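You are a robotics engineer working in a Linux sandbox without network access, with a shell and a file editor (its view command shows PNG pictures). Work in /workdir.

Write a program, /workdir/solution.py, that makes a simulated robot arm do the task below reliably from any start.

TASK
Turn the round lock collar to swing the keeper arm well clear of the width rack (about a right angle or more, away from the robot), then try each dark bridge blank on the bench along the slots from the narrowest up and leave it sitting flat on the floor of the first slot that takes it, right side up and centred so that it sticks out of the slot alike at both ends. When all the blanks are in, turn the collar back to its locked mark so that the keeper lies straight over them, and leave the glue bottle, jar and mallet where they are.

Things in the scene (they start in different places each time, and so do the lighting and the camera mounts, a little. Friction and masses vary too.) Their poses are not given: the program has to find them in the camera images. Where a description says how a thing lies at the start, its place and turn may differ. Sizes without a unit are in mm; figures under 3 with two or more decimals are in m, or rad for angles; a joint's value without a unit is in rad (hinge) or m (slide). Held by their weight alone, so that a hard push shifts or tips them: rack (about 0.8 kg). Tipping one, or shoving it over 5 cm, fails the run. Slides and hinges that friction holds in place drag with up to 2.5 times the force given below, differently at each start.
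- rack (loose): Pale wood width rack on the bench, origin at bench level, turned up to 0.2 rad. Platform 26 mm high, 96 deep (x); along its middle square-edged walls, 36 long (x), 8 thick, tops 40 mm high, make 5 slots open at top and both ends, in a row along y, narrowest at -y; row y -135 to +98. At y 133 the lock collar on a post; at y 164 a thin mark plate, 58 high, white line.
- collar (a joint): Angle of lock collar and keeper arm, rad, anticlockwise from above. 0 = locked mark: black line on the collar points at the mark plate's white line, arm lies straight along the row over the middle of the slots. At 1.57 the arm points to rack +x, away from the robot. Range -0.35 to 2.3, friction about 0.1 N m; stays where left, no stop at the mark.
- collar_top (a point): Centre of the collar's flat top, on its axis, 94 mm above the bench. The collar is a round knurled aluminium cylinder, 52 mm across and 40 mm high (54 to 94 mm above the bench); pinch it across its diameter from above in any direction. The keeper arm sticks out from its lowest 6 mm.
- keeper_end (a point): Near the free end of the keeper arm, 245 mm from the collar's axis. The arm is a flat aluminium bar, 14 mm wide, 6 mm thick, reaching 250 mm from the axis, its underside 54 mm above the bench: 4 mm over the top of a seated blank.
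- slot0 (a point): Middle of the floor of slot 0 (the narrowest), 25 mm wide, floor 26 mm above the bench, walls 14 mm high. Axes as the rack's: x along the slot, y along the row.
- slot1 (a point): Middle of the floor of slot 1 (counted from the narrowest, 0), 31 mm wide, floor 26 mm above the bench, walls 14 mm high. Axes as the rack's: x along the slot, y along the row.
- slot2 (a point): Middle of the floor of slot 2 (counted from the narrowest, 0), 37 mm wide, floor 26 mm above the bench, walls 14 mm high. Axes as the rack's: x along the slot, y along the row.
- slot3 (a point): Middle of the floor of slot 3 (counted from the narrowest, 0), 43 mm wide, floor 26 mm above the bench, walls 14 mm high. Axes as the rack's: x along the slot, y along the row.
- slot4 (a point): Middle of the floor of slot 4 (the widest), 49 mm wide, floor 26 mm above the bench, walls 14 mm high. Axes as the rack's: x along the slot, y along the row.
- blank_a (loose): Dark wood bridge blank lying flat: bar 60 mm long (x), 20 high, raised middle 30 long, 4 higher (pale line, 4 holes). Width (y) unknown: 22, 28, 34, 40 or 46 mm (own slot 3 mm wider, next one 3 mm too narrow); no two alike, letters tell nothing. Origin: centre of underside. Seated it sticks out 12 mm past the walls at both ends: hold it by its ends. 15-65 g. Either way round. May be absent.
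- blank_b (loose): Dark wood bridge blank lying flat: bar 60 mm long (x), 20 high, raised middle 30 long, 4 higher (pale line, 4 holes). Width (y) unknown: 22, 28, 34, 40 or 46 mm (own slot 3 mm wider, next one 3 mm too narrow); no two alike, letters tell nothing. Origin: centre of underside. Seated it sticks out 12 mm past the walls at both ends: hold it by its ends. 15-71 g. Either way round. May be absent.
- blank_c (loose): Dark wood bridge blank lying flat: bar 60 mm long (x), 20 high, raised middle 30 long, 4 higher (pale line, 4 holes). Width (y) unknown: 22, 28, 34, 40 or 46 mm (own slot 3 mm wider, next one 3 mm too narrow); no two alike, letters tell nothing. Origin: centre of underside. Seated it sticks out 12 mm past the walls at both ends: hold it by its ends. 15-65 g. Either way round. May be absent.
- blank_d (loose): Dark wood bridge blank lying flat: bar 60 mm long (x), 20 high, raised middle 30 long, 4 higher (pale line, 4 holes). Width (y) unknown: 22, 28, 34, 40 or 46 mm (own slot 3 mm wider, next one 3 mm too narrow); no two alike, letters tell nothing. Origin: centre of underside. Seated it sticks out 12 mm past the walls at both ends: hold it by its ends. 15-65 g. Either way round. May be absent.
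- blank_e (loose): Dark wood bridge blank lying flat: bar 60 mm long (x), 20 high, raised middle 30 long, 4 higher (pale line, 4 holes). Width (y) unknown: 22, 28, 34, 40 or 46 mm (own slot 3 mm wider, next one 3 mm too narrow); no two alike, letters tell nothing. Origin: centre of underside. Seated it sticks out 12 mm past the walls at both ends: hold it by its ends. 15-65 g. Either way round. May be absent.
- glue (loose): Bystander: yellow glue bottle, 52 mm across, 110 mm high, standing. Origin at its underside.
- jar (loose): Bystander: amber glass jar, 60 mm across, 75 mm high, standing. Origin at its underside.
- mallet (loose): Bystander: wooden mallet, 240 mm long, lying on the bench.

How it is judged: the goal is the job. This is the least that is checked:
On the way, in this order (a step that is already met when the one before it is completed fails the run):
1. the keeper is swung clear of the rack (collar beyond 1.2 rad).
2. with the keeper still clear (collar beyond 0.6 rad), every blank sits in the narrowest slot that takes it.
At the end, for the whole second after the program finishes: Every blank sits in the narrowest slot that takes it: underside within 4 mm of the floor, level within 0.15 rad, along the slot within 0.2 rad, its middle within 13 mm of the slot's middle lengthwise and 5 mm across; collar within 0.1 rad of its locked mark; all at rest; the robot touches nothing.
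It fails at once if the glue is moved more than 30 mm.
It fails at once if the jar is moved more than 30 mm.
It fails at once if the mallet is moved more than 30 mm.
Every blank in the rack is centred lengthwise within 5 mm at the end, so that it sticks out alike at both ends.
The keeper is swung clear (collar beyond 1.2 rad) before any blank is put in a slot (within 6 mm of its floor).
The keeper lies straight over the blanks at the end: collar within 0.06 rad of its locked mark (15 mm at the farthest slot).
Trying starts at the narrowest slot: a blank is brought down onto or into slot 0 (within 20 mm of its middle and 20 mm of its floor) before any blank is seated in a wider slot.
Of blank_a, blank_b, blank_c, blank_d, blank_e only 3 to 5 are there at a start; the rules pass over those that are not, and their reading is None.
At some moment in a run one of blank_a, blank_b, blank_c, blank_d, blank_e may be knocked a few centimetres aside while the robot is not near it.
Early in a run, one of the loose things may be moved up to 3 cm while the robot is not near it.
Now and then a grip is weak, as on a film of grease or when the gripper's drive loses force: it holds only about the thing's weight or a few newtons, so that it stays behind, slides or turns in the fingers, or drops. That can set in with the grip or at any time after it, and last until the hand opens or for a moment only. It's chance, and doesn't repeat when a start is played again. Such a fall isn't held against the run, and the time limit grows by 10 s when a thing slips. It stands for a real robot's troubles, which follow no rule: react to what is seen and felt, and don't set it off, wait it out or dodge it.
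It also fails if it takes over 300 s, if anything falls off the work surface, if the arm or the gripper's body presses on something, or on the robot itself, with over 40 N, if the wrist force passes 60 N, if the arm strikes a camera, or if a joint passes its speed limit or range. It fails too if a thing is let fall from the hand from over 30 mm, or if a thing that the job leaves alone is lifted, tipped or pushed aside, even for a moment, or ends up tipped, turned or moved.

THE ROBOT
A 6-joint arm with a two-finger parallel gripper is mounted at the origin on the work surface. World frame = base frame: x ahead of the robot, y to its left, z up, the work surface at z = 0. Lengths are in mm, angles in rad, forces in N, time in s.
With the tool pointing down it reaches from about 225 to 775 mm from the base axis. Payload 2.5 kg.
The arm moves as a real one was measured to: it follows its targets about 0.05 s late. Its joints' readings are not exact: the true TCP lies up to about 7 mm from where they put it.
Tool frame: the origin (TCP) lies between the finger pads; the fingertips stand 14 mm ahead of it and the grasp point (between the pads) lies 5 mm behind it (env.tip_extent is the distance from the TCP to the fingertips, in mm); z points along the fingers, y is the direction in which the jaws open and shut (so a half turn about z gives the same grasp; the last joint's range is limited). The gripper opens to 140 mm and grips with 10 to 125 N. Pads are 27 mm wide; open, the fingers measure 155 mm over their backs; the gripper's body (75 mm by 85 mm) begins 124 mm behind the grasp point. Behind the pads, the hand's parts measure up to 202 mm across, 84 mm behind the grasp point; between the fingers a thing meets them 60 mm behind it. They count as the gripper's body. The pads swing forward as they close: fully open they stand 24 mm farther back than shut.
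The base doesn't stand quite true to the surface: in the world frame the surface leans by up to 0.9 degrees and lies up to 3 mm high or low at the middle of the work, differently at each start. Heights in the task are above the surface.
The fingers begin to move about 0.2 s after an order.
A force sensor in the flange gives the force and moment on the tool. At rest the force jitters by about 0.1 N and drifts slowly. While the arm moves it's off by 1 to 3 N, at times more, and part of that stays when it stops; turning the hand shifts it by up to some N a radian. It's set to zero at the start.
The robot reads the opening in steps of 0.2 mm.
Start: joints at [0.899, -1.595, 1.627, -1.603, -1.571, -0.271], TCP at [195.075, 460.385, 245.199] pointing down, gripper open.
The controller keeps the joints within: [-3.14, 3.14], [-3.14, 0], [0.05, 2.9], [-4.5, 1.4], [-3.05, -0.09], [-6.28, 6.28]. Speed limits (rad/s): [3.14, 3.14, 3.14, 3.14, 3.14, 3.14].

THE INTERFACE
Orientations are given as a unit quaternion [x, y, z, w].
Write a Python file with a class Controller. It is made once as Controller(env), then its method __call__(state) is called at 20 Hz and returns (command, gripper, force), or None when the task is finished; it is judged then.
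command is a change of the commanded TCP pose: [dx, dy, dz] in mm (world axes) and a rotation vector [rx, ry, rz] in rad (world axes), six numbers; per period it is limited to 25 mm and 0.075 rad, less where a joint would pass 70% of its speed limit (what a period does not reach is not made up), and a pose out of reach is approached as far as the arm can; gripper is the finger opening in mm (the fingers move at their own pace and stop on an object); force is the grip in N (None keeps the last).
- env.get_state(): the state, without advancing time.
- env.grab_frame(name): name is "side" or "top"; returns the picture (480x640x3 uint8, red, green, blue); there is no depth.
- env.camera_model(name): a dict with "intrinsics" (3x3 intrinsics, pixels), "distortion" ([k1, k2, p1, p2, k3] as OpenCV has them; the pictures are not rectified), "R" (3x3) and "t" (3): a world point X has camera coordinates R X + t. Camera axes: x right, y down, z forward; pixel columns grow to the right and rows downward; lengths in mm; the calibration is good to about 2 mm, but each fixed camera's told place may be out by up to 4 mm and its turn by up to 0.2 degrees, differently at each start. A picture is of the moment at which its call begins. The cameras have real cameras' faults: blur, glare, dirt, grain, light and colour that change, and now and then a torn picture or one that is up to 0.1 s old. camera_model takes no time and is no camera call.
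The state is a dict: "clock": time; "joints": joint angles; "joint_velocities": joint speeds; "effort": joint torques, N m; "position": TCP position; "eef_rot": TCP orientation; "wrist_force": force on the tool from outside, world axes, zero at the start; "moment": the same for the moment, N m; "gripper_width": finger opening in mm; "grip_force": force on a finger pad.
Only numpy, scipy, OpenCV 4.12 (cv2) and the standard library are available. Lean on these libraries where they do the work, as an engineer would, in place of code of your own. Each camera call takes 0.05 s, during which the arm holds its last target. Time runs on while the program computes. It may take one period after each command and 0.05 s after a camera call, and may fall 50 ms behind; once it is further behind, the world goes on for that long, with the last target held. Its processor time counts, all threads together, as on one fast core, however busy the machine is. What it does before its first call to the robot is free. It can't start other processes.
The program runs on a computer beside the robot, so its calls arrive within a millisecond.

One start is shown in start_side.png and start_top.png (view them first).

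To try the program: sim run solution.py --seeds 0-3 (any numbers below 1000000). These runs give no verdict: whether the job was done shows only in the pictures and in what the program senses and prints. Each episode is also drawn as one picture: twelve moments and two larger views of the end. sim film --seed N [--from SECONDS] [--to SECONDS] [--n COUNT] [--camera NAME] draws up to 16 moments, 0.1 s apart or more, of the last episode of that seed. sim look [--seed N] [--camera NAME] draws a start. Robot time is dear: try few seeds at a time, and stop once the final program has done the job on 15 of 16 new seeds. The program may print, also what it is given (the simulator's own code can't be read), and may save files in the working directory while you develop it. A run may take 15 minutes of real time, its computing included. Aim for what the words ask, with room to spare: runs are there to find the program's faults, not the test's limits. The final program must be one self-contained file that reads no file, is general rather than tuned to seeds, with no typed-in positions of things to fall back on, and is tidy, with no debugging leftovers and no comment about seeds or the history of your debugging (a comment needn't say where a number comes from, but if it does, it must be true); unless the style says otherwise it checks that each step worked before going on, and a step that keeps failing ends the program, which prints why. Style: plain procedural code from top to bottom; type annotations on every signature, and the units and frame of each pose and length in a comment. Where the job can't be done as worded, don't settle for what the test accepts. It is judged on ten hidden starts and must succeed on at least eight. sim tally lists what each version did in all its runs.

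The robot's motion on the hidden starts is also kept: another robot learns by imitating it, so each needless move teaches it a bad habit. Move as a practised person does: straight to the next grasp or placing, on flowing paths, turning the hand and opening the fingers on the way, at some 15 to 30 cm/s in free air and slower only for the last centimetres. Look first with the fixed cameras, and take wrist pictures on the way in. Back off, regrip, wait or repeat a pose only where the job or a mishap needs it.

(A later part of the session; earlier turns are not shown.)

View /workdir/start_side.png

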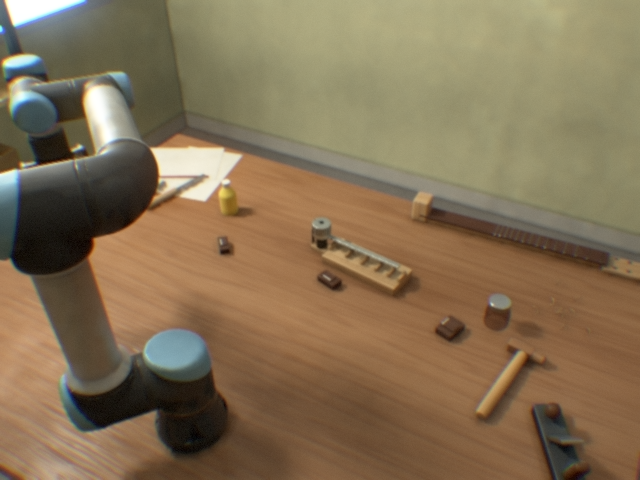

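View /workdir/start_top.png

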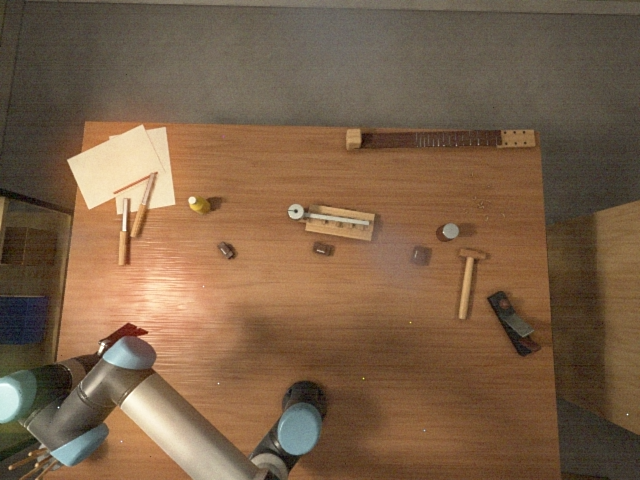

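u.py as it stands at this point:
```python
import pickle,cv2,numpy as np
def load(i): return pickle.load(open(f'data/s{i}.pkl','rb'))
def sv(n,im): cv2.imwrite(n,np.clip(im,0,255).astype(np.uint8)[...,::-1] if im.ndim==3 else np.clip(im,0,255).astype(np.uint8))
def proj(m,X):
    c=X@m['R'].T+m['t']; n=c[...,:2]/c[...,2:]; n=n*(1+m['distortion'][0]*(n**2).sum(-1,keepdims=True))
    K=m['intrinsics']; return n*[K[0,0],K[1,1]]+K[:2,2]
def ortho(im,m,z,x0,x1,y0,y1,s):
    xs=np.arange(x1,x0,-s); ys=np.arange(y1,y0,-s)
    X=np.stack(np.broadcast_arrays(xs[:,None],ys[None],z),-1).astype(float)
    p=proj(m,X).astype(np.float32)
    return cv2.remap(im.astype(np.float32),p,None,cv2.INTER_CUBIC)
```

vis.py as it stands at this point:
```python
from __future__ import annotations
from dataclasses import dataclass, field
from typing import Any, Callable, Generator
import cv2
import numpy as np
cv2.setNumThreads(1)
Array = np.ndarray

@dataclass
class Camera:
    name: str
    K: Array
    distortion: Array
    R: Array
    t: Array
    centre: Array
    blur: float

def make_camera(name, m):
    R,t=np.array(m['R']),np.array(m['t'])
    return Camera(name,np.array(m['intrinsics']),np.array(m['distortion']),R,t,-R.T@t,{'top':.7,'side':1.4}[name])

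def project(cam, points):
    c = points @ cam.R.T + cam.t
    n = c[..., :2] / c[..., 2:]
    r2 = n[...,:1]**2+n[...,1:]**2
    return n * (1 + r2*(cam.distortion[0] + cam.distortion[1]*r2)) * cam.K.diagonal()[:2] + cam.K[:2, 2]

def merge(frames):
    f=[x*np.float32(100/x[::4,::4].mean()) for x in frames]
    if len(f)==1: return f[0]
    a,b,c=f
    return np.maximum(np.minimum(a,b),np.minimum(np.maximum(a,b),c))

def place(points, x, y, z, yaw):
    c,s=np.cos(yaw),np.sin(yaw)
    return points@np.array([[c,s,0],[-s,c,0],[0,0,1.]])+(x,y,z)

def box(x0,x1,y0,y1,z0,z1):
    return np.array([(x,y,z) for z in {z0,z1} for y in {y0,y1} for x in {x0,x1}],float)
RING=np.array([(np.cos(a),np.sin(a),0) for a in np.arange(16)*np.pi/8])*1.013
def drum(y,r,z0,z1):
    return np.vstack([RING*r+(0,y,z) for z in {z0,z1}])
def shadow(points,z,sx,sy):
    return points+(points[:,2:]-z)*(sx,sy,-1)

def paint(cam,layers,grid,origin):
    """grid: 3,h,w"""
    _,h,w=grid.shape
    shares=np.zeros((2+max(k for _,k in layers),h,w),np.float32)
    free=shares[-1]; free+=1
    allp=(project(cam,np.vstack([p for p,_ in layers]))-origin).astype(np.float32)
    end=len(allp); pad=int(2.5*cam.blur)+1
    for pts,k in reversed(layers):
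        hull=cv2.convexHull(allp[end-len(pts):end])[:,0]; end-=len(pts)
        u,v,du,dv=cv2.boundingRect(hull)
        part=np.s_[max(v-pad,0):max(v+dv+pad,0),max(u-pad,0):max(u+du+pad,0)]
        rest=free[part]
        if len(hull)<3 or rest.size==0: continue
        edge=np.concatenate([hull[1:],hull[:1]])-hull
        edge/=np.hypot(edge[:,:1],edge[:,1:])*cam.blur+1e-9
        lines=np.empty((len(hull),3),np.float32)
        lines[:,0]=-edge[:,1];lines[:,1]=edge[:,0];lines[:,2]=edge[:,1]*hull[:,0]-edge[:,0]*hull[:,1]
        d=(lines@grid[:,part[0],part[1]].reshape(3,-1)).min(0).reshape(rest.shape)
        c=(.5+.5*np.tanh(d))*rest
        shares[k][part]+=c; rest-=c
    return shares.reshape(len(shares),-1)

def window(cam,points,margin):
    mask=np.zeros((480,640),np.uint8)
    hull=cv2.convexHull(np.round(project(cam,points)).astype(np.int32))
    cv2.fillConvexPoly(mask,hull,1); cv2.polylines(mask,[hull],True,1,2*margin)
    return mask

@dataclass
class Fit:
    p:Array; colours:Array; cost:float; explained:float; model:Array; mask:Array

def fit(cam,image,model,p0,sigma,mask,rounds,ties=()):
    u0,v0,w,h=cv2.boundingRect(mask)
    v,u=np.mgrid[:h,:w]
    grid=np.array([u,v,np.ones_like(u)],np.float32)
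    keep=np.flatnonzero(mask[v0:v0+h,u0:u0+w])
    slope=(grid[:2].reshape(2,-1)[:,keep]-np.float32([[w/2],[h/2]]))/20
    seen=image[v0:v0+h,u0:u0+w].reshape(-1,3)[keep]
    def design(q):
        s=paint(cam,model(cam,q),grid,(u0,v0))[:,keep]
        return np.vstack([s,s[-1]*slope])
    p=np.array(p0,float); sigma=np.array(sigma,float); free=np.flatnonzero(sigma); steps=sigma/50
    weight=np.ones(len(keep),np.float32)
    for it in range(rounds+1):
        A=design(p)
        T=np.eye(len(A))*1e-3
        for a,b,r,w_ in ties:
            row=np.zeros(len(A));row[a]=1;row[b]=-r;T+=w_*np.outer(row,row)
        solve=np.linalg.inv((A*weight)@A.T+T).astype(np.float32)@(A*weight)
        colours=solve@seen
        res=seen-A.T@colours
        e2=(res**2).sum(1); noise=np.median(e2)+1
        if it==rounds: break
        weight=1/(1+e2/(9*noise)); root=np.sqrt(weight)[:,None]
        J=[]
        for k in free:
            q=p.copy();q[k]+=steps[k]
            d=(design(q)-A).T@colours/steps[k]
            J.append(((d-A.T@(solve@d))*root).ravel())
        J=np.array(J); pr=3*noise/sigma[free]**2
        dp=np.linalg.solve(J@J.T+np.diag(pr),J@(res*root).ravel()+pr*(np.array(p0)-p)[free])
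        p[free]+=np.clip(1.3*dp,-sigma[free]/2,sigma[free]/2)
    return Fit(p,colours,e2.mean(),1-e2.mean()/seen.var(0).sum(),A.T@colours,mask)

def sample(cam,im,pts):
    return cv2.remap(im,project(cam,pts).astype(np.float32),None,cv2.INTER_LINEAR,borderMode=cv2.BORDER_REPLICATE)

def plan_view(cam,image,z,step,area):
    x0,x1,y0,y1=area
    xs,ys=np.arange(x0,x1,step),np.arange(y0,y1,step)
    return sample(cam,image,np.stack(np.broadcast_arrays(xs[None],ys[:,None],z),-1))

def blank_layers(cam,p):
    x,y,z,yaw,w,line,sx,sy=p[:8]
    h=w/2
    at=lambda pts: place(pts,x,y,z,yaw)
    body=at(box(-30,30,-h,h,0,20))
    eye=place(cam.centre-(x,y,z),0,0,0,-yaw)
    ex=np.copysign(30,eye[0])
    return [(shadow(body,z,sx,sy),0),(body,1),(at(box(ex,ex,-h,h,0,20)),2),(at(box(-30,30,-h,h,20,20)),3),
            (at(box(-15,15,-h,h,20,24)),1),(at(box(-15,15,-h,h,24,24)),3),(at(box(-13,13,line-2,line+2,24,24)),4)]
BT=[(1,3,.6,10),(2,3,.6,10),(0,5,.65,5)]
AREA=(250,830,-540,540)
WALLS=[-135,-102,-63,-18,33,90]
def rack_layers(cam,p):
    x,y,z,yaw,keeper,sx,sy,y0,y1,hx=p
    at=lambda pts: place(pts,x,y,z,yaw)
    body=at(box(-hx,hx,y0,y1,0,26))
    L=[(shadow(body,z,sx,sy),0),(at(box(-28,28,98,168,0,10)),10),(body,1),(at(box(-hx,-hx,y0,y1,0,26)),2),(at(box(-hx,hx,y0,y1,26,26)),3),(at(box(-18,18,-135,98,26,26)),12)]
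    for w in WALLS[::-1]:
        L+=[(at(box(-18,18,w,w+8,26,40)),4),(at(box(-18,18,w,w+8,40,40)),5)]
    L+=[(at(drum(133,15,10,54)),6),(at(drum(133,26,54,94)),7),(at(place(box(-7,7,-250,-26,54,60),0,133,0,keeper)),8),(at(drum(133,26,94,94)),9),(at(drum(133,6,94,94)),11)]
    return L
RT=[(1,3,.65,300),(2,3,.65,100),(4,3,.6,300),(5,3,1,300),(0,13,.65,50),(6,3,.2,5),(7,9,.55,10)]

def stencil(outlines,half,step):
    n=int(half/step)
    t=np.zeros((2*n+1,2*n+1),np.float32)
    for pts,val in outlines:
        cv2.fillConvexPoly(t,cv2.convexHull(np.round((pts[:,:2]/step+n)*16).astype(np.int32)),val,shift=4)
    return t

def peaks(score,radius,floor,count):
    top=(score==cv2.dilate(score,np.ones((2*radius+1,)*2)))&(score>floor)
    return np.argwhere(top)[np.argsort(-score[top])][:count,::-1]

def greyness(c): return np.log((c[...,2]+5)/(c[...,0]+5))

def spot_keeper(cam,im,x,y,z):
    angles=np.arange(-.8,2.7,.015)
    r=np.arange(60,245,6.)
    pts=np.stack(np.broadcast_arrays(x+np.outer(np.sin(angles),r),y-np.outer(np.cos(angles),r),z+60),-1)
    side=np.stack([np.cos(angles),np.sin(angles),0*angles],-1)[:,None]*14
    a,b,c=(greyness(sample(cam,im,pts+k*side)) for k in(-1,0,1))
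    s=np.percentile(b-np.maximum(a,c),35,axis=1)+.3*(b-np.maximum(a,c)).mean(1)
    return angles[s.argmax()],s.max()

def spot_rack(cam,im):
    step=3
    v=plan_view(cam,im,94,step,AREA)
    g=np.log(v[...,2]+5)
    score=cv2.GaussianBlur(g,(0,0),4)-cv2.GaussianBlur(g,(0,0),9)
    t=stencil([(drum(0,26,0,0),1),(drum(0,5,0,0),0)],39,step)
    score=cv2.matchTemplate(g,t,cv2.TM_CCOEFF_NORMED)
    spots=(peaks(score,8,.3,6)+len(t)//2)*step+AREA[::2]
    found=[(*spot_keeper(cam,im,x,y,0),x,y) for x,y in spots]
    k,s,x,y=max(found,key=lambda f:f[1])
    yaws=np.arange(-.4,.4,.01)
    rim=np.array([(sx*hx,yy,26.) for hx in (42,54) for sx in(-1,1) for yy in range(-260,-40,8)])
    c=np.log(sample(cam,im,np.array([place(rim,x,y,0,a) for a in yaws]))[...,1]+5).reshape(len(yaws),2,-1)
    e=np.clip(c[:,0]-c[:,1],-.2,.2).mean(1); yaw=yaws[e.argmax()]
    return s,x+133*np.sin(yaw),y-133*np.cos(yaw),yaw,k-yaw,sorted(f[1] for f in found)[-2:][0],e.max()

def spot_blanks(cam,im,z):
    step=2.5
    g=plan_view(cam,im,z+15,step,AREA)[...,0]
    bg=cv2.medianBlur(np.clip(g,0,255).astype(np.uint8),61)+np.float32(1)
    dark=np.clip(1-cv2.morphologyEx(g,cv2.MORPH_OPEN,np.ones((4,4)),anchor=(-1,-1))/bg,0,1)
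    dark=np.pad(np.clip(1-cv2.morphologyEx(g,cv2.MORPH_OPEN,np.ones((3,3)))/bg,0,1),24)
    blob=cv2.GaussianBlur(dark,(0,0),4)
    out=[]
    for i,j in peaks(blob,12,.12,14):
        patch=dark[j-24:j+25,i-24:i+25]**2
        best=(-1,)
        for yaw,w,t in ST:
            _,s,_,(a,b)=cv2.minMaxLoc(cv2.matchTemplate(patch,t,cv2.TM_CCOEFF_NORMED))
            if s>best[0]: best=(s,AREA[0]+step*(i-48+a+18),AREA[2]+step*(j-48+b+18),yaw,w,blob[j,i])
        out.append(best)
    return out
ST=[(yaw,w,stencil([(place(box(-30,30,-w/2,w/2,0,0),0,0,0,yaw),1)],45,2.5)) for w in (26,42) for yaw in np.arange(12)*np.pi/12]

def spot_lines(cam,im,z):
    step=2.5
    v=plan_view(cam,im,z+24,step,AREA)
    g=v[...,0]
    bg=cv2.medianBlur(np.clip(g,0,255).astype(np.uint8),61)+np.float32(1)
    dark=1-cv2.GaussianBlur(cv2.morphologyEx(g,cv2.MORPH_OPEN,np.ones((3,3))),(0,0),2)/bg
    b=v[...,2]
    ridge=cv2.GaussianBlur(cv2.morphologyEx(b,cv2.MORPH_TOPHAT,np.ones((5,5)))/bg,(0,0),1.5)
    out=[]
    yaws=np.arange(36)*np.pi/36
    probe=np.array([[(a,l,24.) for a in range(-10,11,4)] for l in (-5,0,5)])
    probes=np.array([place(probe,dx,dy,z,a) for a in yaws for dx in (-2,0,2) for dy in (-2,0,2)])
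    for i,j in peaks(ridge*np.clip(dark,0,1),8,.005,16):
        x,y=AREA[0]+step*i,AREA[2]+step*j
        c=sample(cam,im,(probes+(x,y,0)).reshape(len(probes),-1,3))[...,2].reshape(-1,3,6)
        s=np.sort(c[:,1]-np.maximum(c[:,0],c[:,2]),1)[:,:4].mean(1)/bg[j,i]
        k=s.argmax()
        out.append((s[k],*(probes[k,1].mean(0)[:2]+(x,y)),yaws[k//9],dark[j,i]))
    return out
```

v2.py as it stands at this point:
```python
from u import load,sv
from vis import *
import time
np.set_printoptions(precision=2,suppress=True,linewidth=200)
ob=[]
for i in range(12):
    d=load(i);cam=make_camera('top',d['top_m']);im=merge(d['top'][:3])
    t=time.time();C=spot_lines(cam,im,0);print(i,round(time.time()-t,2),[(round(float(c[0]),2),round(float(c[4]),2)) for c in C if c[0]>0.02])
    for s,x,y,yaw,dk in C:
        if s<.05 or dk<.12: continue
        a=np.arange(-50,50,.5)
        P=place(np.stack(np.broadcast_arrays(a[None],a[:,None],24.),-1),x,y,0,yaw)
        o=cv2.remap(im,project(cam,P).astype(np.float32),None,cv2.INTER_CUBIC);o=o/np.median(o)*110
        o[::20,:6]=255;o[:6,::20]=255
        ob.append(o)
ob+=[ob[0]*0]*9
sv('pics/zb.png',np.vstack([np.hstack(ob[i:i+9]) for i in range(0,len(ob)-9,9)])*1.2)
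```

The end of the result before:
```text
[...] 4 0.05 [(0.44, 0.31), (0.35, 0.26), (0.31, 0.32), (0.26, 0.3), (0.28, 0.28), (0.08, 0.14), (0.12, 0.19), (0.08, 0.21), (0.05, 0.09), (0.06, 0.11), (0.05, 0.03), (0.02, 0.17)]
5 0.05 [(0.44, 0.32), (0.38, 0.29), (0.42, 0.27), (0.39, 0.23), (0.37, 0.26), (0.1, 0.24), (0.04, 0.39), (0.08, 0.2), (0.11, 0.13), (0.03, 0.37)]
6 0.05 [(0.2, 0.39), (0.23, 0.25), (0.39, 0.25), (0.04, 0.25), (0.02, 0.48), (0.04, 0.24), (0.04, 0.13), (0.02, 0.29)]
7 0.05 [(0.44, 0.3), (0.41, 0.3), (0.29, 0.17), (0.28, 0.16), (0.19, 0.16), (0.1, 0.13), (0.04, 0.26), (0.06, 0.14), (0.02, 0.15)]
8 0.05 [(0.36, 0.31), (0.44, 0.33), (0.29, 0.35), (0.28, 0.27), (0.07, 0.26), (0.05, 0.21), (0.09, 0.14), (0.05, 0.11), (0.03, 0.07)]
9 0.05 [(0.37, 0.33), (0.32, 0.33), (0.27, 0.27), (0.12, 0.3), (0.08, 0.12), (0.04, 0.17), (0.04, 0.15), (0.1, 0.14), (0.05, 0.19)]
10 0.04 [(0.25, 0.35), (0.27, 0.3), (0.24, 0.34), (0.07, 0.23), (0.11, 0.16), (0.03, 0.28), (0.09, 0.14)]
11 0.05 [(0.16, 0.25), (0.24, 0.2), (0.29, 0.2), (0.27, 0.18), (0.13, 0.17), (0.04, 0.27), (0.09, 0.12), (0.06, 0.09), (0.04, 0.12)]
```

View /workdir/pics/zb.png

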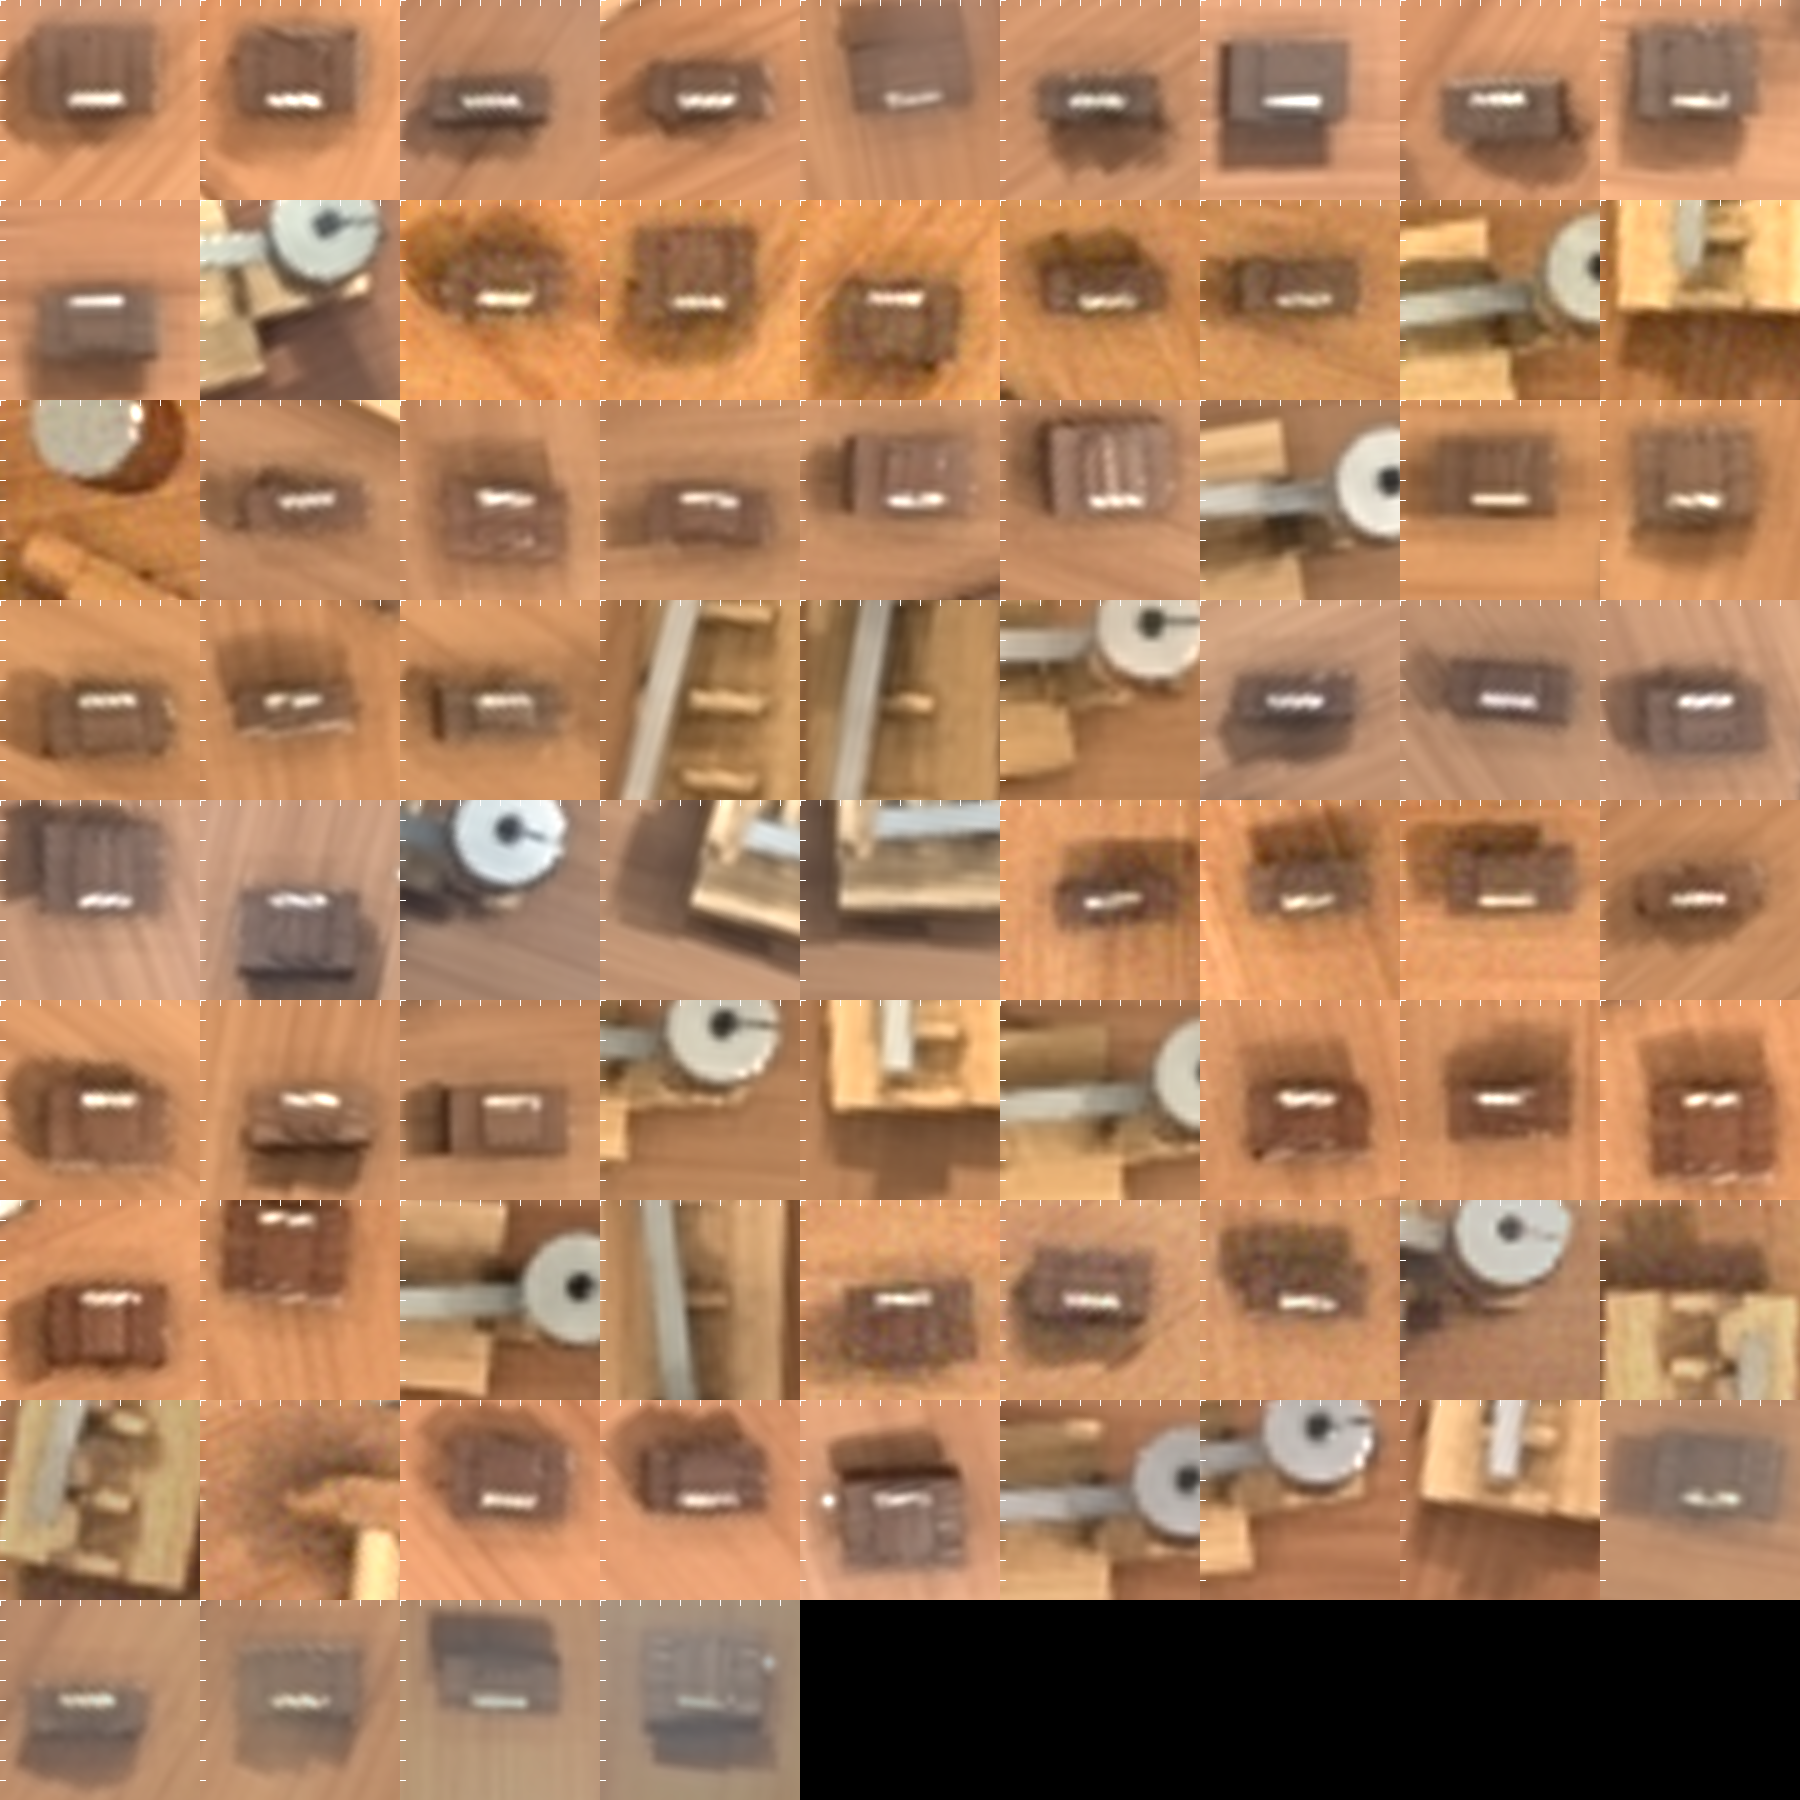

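```bash
cd /workdir; python3 - <<'E'
s=open('vis.py').read()
a=s.index('def paint');b=s.index('def sample')
s=s[:a]+'''def paint(cam,layers,grid,origin):
    _,h,w=grid.shape
    shares=np.zeros((2+max(k for _,k in layers),h,w),np.float32)
    free=shares[-1]; free+=1
    allp=(project(cam,np.vstack([p for p,_ in layers]))-origin).astype(np.float32)
    end=len(allp); pad=2
    for pts,k in reversed(layers):
        hull=cv2.convexHull(allp[end-len(pts):end])[:,0]; end-=len(pts)
        u,v,du,dv=cv2.boundingRect(hull)
        part=np.s_[max(v-pad,0):max(v+dv+pad,0),max(u-pad,0):max(u+du+pad,0)]
        rest=free[part]
        if len(hull)<3 or rest.size==0: continue
        edge=np.concatenate([hull[1:],hull[:1]])-hull
        edge/=np.hypot(edge[:,:1],edge[:,1:])*.55+1e-9
        lines=np.empty((len(hull),3),np.float32)
        lines[:,0]=-edge[:,1];lines[:,1]=edge[:,0];lines[:,2]=edge[:,1]*hull[:,0]-edge[:,0]*hull[:,1]
        d=(lines@grid[:,part[0],part[1]].reshape(3,-1)).min(0).reshape(rest.shape)
        c=(.5+.5*np.tanh(d))*rest
        shares[k][part]+=c; rest-=c
    if cam.blur: shares=cv2.GaussianBlur(shares.reshape(-1,w),(7,7),cam.blur)
    return shares.reshape(-1,h*w)

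@dataclass
class Patch:
    cam:Camera; origin:tuple; grid:Array; keep:Array; slope:Array; seen:Array; mask:Array

def cut(cam,image,points,margin):
    mask=np.zeros((480,640),np.uint8)
    hull=cv2.convexHull(np.round(project(cam,points)).astype(np.int32))
    cv2.fillConvexPoly(mask,hull,1); cv2.polylines(mask,[hull],True,1,2*margin)
    u0,v0,w,h=cv2.boundingRect(mask)
    v,u=np.mgrid[:h,:w]
    grid=np.array([u,v,np.ones_like(u)],np.float32)
    keep=np.flatnonzero(mask[v0:v0+h,u0:u0+w])
    slope=(grid[:2].reshape(2,-1)[:,keep]-np.float32([[w/2],[h/2]]))/20
    return Patch(cam,(u0,v0),grid,keep,slope,image[v0:v0+h,u0:u0+w].reshape(-1,3)[keep],mask)

def design(pa,model,p):
    s=paint(pa.cam,model(pa.cam,p),pa.grid,pa.origin)[:,pa.keep]
    return np.vstack([s,s[-1]*pa.slope])

def colour(pa,A,ties,weight=1):
    T=np.eye(len(A))*1e-3
    for a,b,r,w in ties[pa.cam.name]:
        T[a,a]+=w;T[b,b]+=w*r*r;T[a,b]-=w*r;T[b,a]-=w*r
    solve=np.linalg.inv((A*weight)@A.T+T).astype(np.float32)@(A*weight)
    colours=solve@pa.seen
    return solve,colours,pa.seen-A.T@colours

def misfit(pa,model,p,ties):
    return (colour(pa,design(pa,model,p),ties)[2]**2).sum(1).mean()/pa.seen.var(0).sum()

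def fit(patches,model,p0,sigma,rounds,ties):
    p=np.array(p0,float); sigma=np.array(sigma,float); free=np.flatnonzero(sigma); steps=sigma/50
    for it in range(rounds):
        H=np.diag(3/sigma[free]**2); g=H@(np.array(p0)-p)[free]
        for pa in patches:
            A=design(pa,model,p)
            e2=(colour(pa,A,ties)[2]**2).sum(1); noise=e2.mean()
            weight=1/(1+e2/(6*noise)); root=np.sqrt(weight/noise)[:,None]
            solve,colours,res=colour(pa,A,ties,weight)
            J=[]
            for k in free:
                q=p.copy();q[k]+=steps[k]
                d=(design(pa,model,q)-A).T@colours/steps[k]
                J.append(((d-A.T@(solve@d))*root).ravel())
            J=np.array(J); H=H+J@J.T; g=g+J@(res*root).ravel()
        dp=np.linalg.solve(H,g)
        p[free]+=np.clip(1.3*dp,-sigma[free]/2,sigma[free]/2)
        if np.abs(dp/sigma[free]).max()<.015: break
    return p

'''+s[b:]
s=s.replace("{'top':.7,'side':1.4}","{'top':0,'side':1.0}")
a=s.index('def blank_layers');b=s.index('AREA=')
s=s[:a]+'''def blank_layers(cam,p):
    x,y,z,yaw,w,sx,sy,dx,dy,inset,rs=p
    if cam.name=='side': x,y=x+dx,y+dy
    h=w/2; line=h-inset
    at=lambda pts: place(pts,x,y,z,yaw)
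    body=at(box(-30,30,-h,h,0,20))
    eye=place(cam.centre-(x,y,z),0,0,0,-yaw)
    ex=np.copysign(30,eye[0])
    return [(shadow(body,z,sx,sy),0),(body,1),(at(box(ex,ex,-h,h,0,20)),2),(at(box(-30,30,-h,h,20,20)),3),
            (at(box(-15,15,rs-h,h-rs,20,24)),1),(at(box(-15,15,rs-h,h-rs,24,24)),3),(at(box(-13,13,line-1.5,line+1.5,24.5,24.5)),4)]
BT={'top':[(1,3,.7,15),(2,3,.7,15),(0,5,.65,5)],'side':[(1,3,.5,3),(2,3,.5,3),(0,5,.7,5)]}
'''+s[b:]
s=s.replace("def stencil","RT={'top':RT,'side':[(a,b,r,w/10) for a,b,r,w in RT]}\ndef stencil")
open('vis.py','w').write(s)
E
cat > v2.py <<'E'
from u import load,sv
from vis import *
import time,sys
np.set_printoptions(precision=2,suppress=True,linewidth=200)
def show(pa,model,p,ties,im,size=(35,35),z=3.2):
    m=im.copy();m[pa.mask>0]=pa.seen-colour(pa,design(pa,model,p),ties)[2]
    v,u=np.nonzero(pa.mask);c=(float(int(u.mean())),float(int(v.mean())))
    return np.hstack([cv2.resize(cv2.getRectSubPix(x,size,c),None,fx=z,fy=z,interpolation=cv2.INTER_CUBIC) for x in(im,m)])
ob=[];R=[]
for i in range(12):
    d=load(i);cam=make_camera('top',d['top_m']);im=merge(d['top'][:3]);c2=make_camera('side',d['side_m']);im2=merge(d['side'][:3])
    s,x,y,yaw,k,s2,e=spot_rack(cam,im)
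    r=[x,y,0,yaw,k,0,0,-135,98,48]
    t=time.time()
    C=[c for c in spot_lines(cam,im,0) if c[0]>.1 and c[4]>.1]
    C=[c for c in C if (np.abs(place(np.array([c[1]-x,c[2]-y,0]),0,0,0,-yaw)-(0,20,0))[:2]>(60,165)).any()]
    def hyp(c,side,w,sh):
        a=c[3]+side*np.pi; o=place(np.array([0,7-w/2,0]),c[1],c[2],0,a)
        return np.array([o[0],o[1],0,a,w,*sh,0,0,7,0])
    P=[cut(cam,im,drum(0,50,0,24)+(c[1],c[2],0),2) for c in C]
    SH=[(np.cos(a),np.sin(a)) for a in np.arange(8)*np.pi/4]
    cost=np.array([[min(misfit(pa,blank_layers,hyp(c,sd,w,sh),BT) for sd in(0,1) for w in(25,34,43)) for sh in SH] for c,pa in zip(C,P)])
    sh=SH[np.log(cost).sum(0).argmin()]
    print(i,np.array(sh),round(time.time()-t,2))
    for c,pa in zip(C,P):
        t=time.time();res=[]
        for sd in (0,1):
            p=min((hyp(c,sd,w,sh) for w in(22,28,34,40,46)),key=lambda p:misfit(pa,blank_layers,p,BT))
            p=fit([pa],blank_layers,p,[5,5,0,.2,6,.4,.4,0,0,0,0],3,BT)
            pb=cut(c2,im2,drum(0,48,0,24)+(*p[:2],0),5)
            def sft(dx,dy): q=p.copy();q[7:9]=dx,dy;return q
            p=min((sft(dx,dy) for dx in(-9,0,9) for dy in(-9,0,9)),key=lambda p:misfit(pb,blank_layers,p,BT))
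            p=fit([pb],blank_layers,p,[0,0,0,0,0,0,0,10,10,0,0],3,BT)
            p=fit([pa,pb],blank_layers,p,[5,5,0,.2,8,.4,.4,8,8,3,3],8,BT)
            res.append((misfit(pa,blank_layers,p,BT),misfit(pb,blank_layers,p,BT),p,pb))
        res.sort(key=lambda r:r[0]*r[1]);m1,m2,p,pb=res[0]
        print('   ',np.array([c[0],m1,m2,res[1][0]*res[1][1]/m1/m2]),np.delete(p,2),round(time.time()-t,2))
        ob.append(np.hstack([show(pa,blank_layers,p,BT,im),show(pb,blank_layers,p,BT,im2)]))
ob+=[ob[0]*0]*4
sv('pics/zb.png',np.vstack([np.hstack(ob[i:i+4]) for i in range(0,len(ob)-4,4)])*1.2)
E
export OMP_NUM_THREADS=1 OPENBLAS_NUM_THREADS=1; python3 v2.py
```

View /workdir/pics/zb.png

```text
0 [-0. -1.] 0.52
    [0.37 0.12 0.08 2.97] [453.82 -88.54   2.38  42.67   0.12  -1.17  -8.65  -2.47   7.68   2.05] 0.7
    [0.46 0.13 0.12 5.36] [ 477.25 -364.44    2.68   37.58    0.15   -1.26  -10.48   -1.86    8.55    2.51] 0.79
    [0.37 0.08 0.09 1.03] [497.15 204.04   2.51  20.     0.05  -1.05  -5.48  -2.19   7.41   0.86] 0.7
    [0.4  0.16 0.18 1.11] [ 564.2  -134.13    5.18   24.81   -0.02   -1.16   -8.64   -2.25   17.86   -1.5 ] 0.73
    [0.16 0.15 0.07 2.1 ] [436.04  59.7    0.09  32.     0.02  -1.09  -5.65  -2.23   5.98   3.67] 0.73
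1 [-1.  0.] 0.48
    [0.39 0.11 0.15 1.26] [487.24   1.37   5.31  17.68  -1.21  -0.43  -2.72 -12.01  11.86   0.19] 0.42
    [0.52 0.07 0.09 2.45] [503.76 380.25   1.6   35.31  -1.31  -0.05  -2.86 -13.04   6.22  -0.11] 0.42
    [0.39 0.14 0.08 1.83] [ 515.27 -328.55    5.63   24.27   -1.1    -0.58   -1.02  -10.58    3.52    2.3 ] 0.44
    [0.36 0.11 0.12 2.34] [457.32 115.52   1.45  41.3   -1.38  -0.31  -2.74 -12.3    5.32   1.64] 0.57
    [0.45 0.1  0.15 1.7 ] [ 543.29 -156.94    4.68   32.24   -1.17   -0.4    -4.43  -11.3     7.97    2.48] 0.46
2 [-0. -1.] 0.32
    [0.35 0.21 0.26 1.17] [ 554.12 -113.29    0.69   31.77   -0.1    -1.32    1.07    6.85    5.91   -2.01] 0.53
    [0.32 0.12 0.07 2.61] [448.85 -37.41   2.51  44.    -0.16  -1.21  -0.29   5.27   7.58   2.79] 0.44
    [0.31 0.17 0.07 2.09] [ 434.33 -303.54    5.6    38.34   -0.19   -1.33   -2.13    4.19    5.59    2.58] 0.4
    [0.3  0.13 0.1  1.12] [502.11 176.32   0.41  20.67  -0.2   -1.06   2.01   7.09   6.84   2.44] 0.4
    [0.29 0.16 0.14 1.05] [430.06 234.51   1.26  29.09  -0.11  -1.02   2.77   7.01   9.88   2.86] 0.42
3 [-0. -1.] 0.3
    [0.36 0.27 0.7  1.07] [454.71  84.97   4.18  21.06  -0.07  -1.24  -5.19  -2.72   6.04  -0.83] 0.45
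    [0.33 0.16 0.14 1.81] [ 452.3  -356.93    3.37   34.53   -0.25   -1.38   -6.34   -2.57    8.47    1.34] 0.54
    [0.28 0.16 0.07 1.12] [ 535.54 -262.24    1.78   25.93   -0.31   -1.3    -7.78   -2.7    17.95    5.46] 0.45
    [0.26 0.22 0.1  4.04] [462.55 256.01   1.49  36.44  -0.1   -0.92  -6.02  -3.84   6.45  -1.58] 0.5
    [0.21 0.15 0.18 1.73] [388.26 317.     1.18  45.03  -0.    -0.86  -6.67  -5.13   8.41   1.86] 0.67
4 [-0. -1.] 0.45
    [0.44 0.11 0.1  2.56] [503.31  17.01   1.59  35.72  -0.22  -1.14  -2.17   1.94   5.34   0.68] 0.47
    [0.35 0.15 0.11 2.79] [445.09 117.18   2.87  42.23  -0.16  -0.93   0.12   2.91   7.91   1.57] 0.57
    [0.31 0.14 0.11 2.66] [ 460.84 -208.17    4.24   32.71   -0.07   -1.24    1.27    2.76    5.37    1.35] 0.67
    [0.26 0.26 0.11 1.43] [ 406.57 -133.79    3.27   21.82   -0.18   -1.25    1.9    -0.67    4.25    0.6 ] 0.58
    [0.28 0.19 0.22 1.19] [557.93 270.49   4.07  26.9   -0.03  -1.05  -1.76   4.44   6.76  -0.21] 0.33
5 [-0.71 -0.71] 0.3
    [0.44 0.12 0.08 1.1 ] [530.1  -65.55   1.96  21.47  -0.74  -0.81   0.86  -0.27   8.15   2.01] 0.46
    [0.38 0.13 0.09 3.53] [ 347.87 -308.19    0.67   27.12   -0.8    -1.09   -1.36   -1.86    7.95   -0.08] 0.45
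    [0.42 0.1  0.45 3.01] [ 466.49 -129.1     3.44   32.54   -0.76   -0.94    0.17   -1.26    6.37    0.47] 0.41
    [0.39 0.08 0.06 2.27] [477.44  46.98   0.35  43.68  -0.75  -0.84   1.58   0.5    7.2    0.89] 0.46
    [0.37 0.12 0.05 3.42] [425.25 324.02   6.04  37.43  -0.8   -0.69   3.08   4.72   5.5    3.43] 0.5
6 [ 0.71 -0.71] 0.19
    [0.2  0.12 0.08 1.15] [400.44 138.24  -0.09  19.95   0.75  -0.95  11.02   6.39  12.72   1.75] 0.43
    [0.23 0.12 0.08 1.35] [445.16 -56.2    0.28  25.53   0.54  -1.04   8.44   4.69   6.3    4.51] 0.45
    [0.39 0.09 0.13 1.76] [ 394.33 -337.65    1.56   31.95    0.65   -1.13    6.16    4.23    6.91    2.66] 0.47
7 [-0. -1.] 0.25
    [0.44 0.17 0.08 1.12] [ 403.81 -254.03    2.25   20.57   -0.03   -1.24   -2.67    4.05    7.56    2.32] 0.46
    [0.41 0.12 0.1  4.18] [523.89 -32.5    4.13  38.76   0.18  -1.15  -0.55   6.15   6.08   4.47] 0.45
    [0.29 0.13 0.07 1.29] [500.35 174.76   6.12  25.86   0.11  -1.03   0.35   7.3    6.4    4.89] 0.44
    [0.28 0.09 0.1  4.08] [404.94 223.8    4.82  32.91  -0.01  -0.89   1.2    7.69   7.29   4.04] 0.4
8 [-0. -1.] 0.24
    [0.36 0.15 0.26 1.13] [ 410.84 -255.6     3.39   33.5     0.04   -1.26   -4.13   -4.5     9.29   -0.38] 0.48
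    [0.44 0.15 0.08 1.07] [424.72 -17.52  -0.08  25.47   0.14  -1.07  -4.84  -4.22  16.3    1.27] 0.46
    [0.29 0.11 0.09 6.23] [ 454.81 -153.9     3.38   43.17    0.09   -1.33   -5.29   -4.27    8.43   -0.49] 0.5
    [0.28 0.11 0.1  3.07] [488.65  98.96   5.17  37.52   0.07  -0.97  -6.21  -6.57   6.58   3.39] 0.43
9 [-0.71 -0.71] 0.19
    [0.37 0.12 0.06 3.  ] [ 365.42 -382.86    4.58   38.79   -0.69   -1.22   -9.77    4.57    6.34    5.01] 0.58
    [0.32 0.11 0.09 1.94] [515.67  81.02   2.24  30.68  -0.54  -0.96 -13.82   1.77   7.41   1.83] 0.47
    [0.27 0.1  0.08 1.19] [ 498.1  -103.53    0.16   25.89   -0.52   -1.09  -11.33    3.66    5.51    4.85] 0.47
10 [-0. -1.] 0.26
    [0.25 0.11 0.1  2.65] [ 507.57 -274.89    0.74   39.24    0.01   -1.26   -2.61    5.45    7.44   -2.33] 0.5
    [0.27 0.08 0.12 2.05] [546.72  79.08   0.67  30.63   0.08  -1.07  -1.64   6.95   5.47  -1.45] 0.4
    [0.24 0.12 0.24 2.76] [380.56 380.88   3.36  43.23  -0.07  -0.89   0.15   9.25   7.39   1.31] 0.38
11 [-0. -1.] 0.28
    [0.16 0.17 0.14 2.07] [ 416.79 -355.76    1.49   36.51   -0.47   -1.26    3.33    1.62    5.57    2.9 ] 0.47
    [0.24 0.12 0.06 1.53] [423.24 -24.32   5.79  18.77  -0.37  -1.18   2.52   0.51   4.94   4.22] 0.51
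    [0.29 0.17 0.12 1.41] [ 425.47 -181.2     2.71   30.19   -0.39   -1.25    3.85    1.51    7.69    2.47] 0.51
    [0.27 0.05 0.06 1.47] [404.93 193.6    0.08  24.01  -0.31  -1.02   3.15   1.     5.07   2.87] 0.4
    [0.13 0.12 0.07 2.8 ] [414.53 381.27   3.04  41.92  -0.29  -0.94   2.04   0.97   5.98   1.62] 0.4
```

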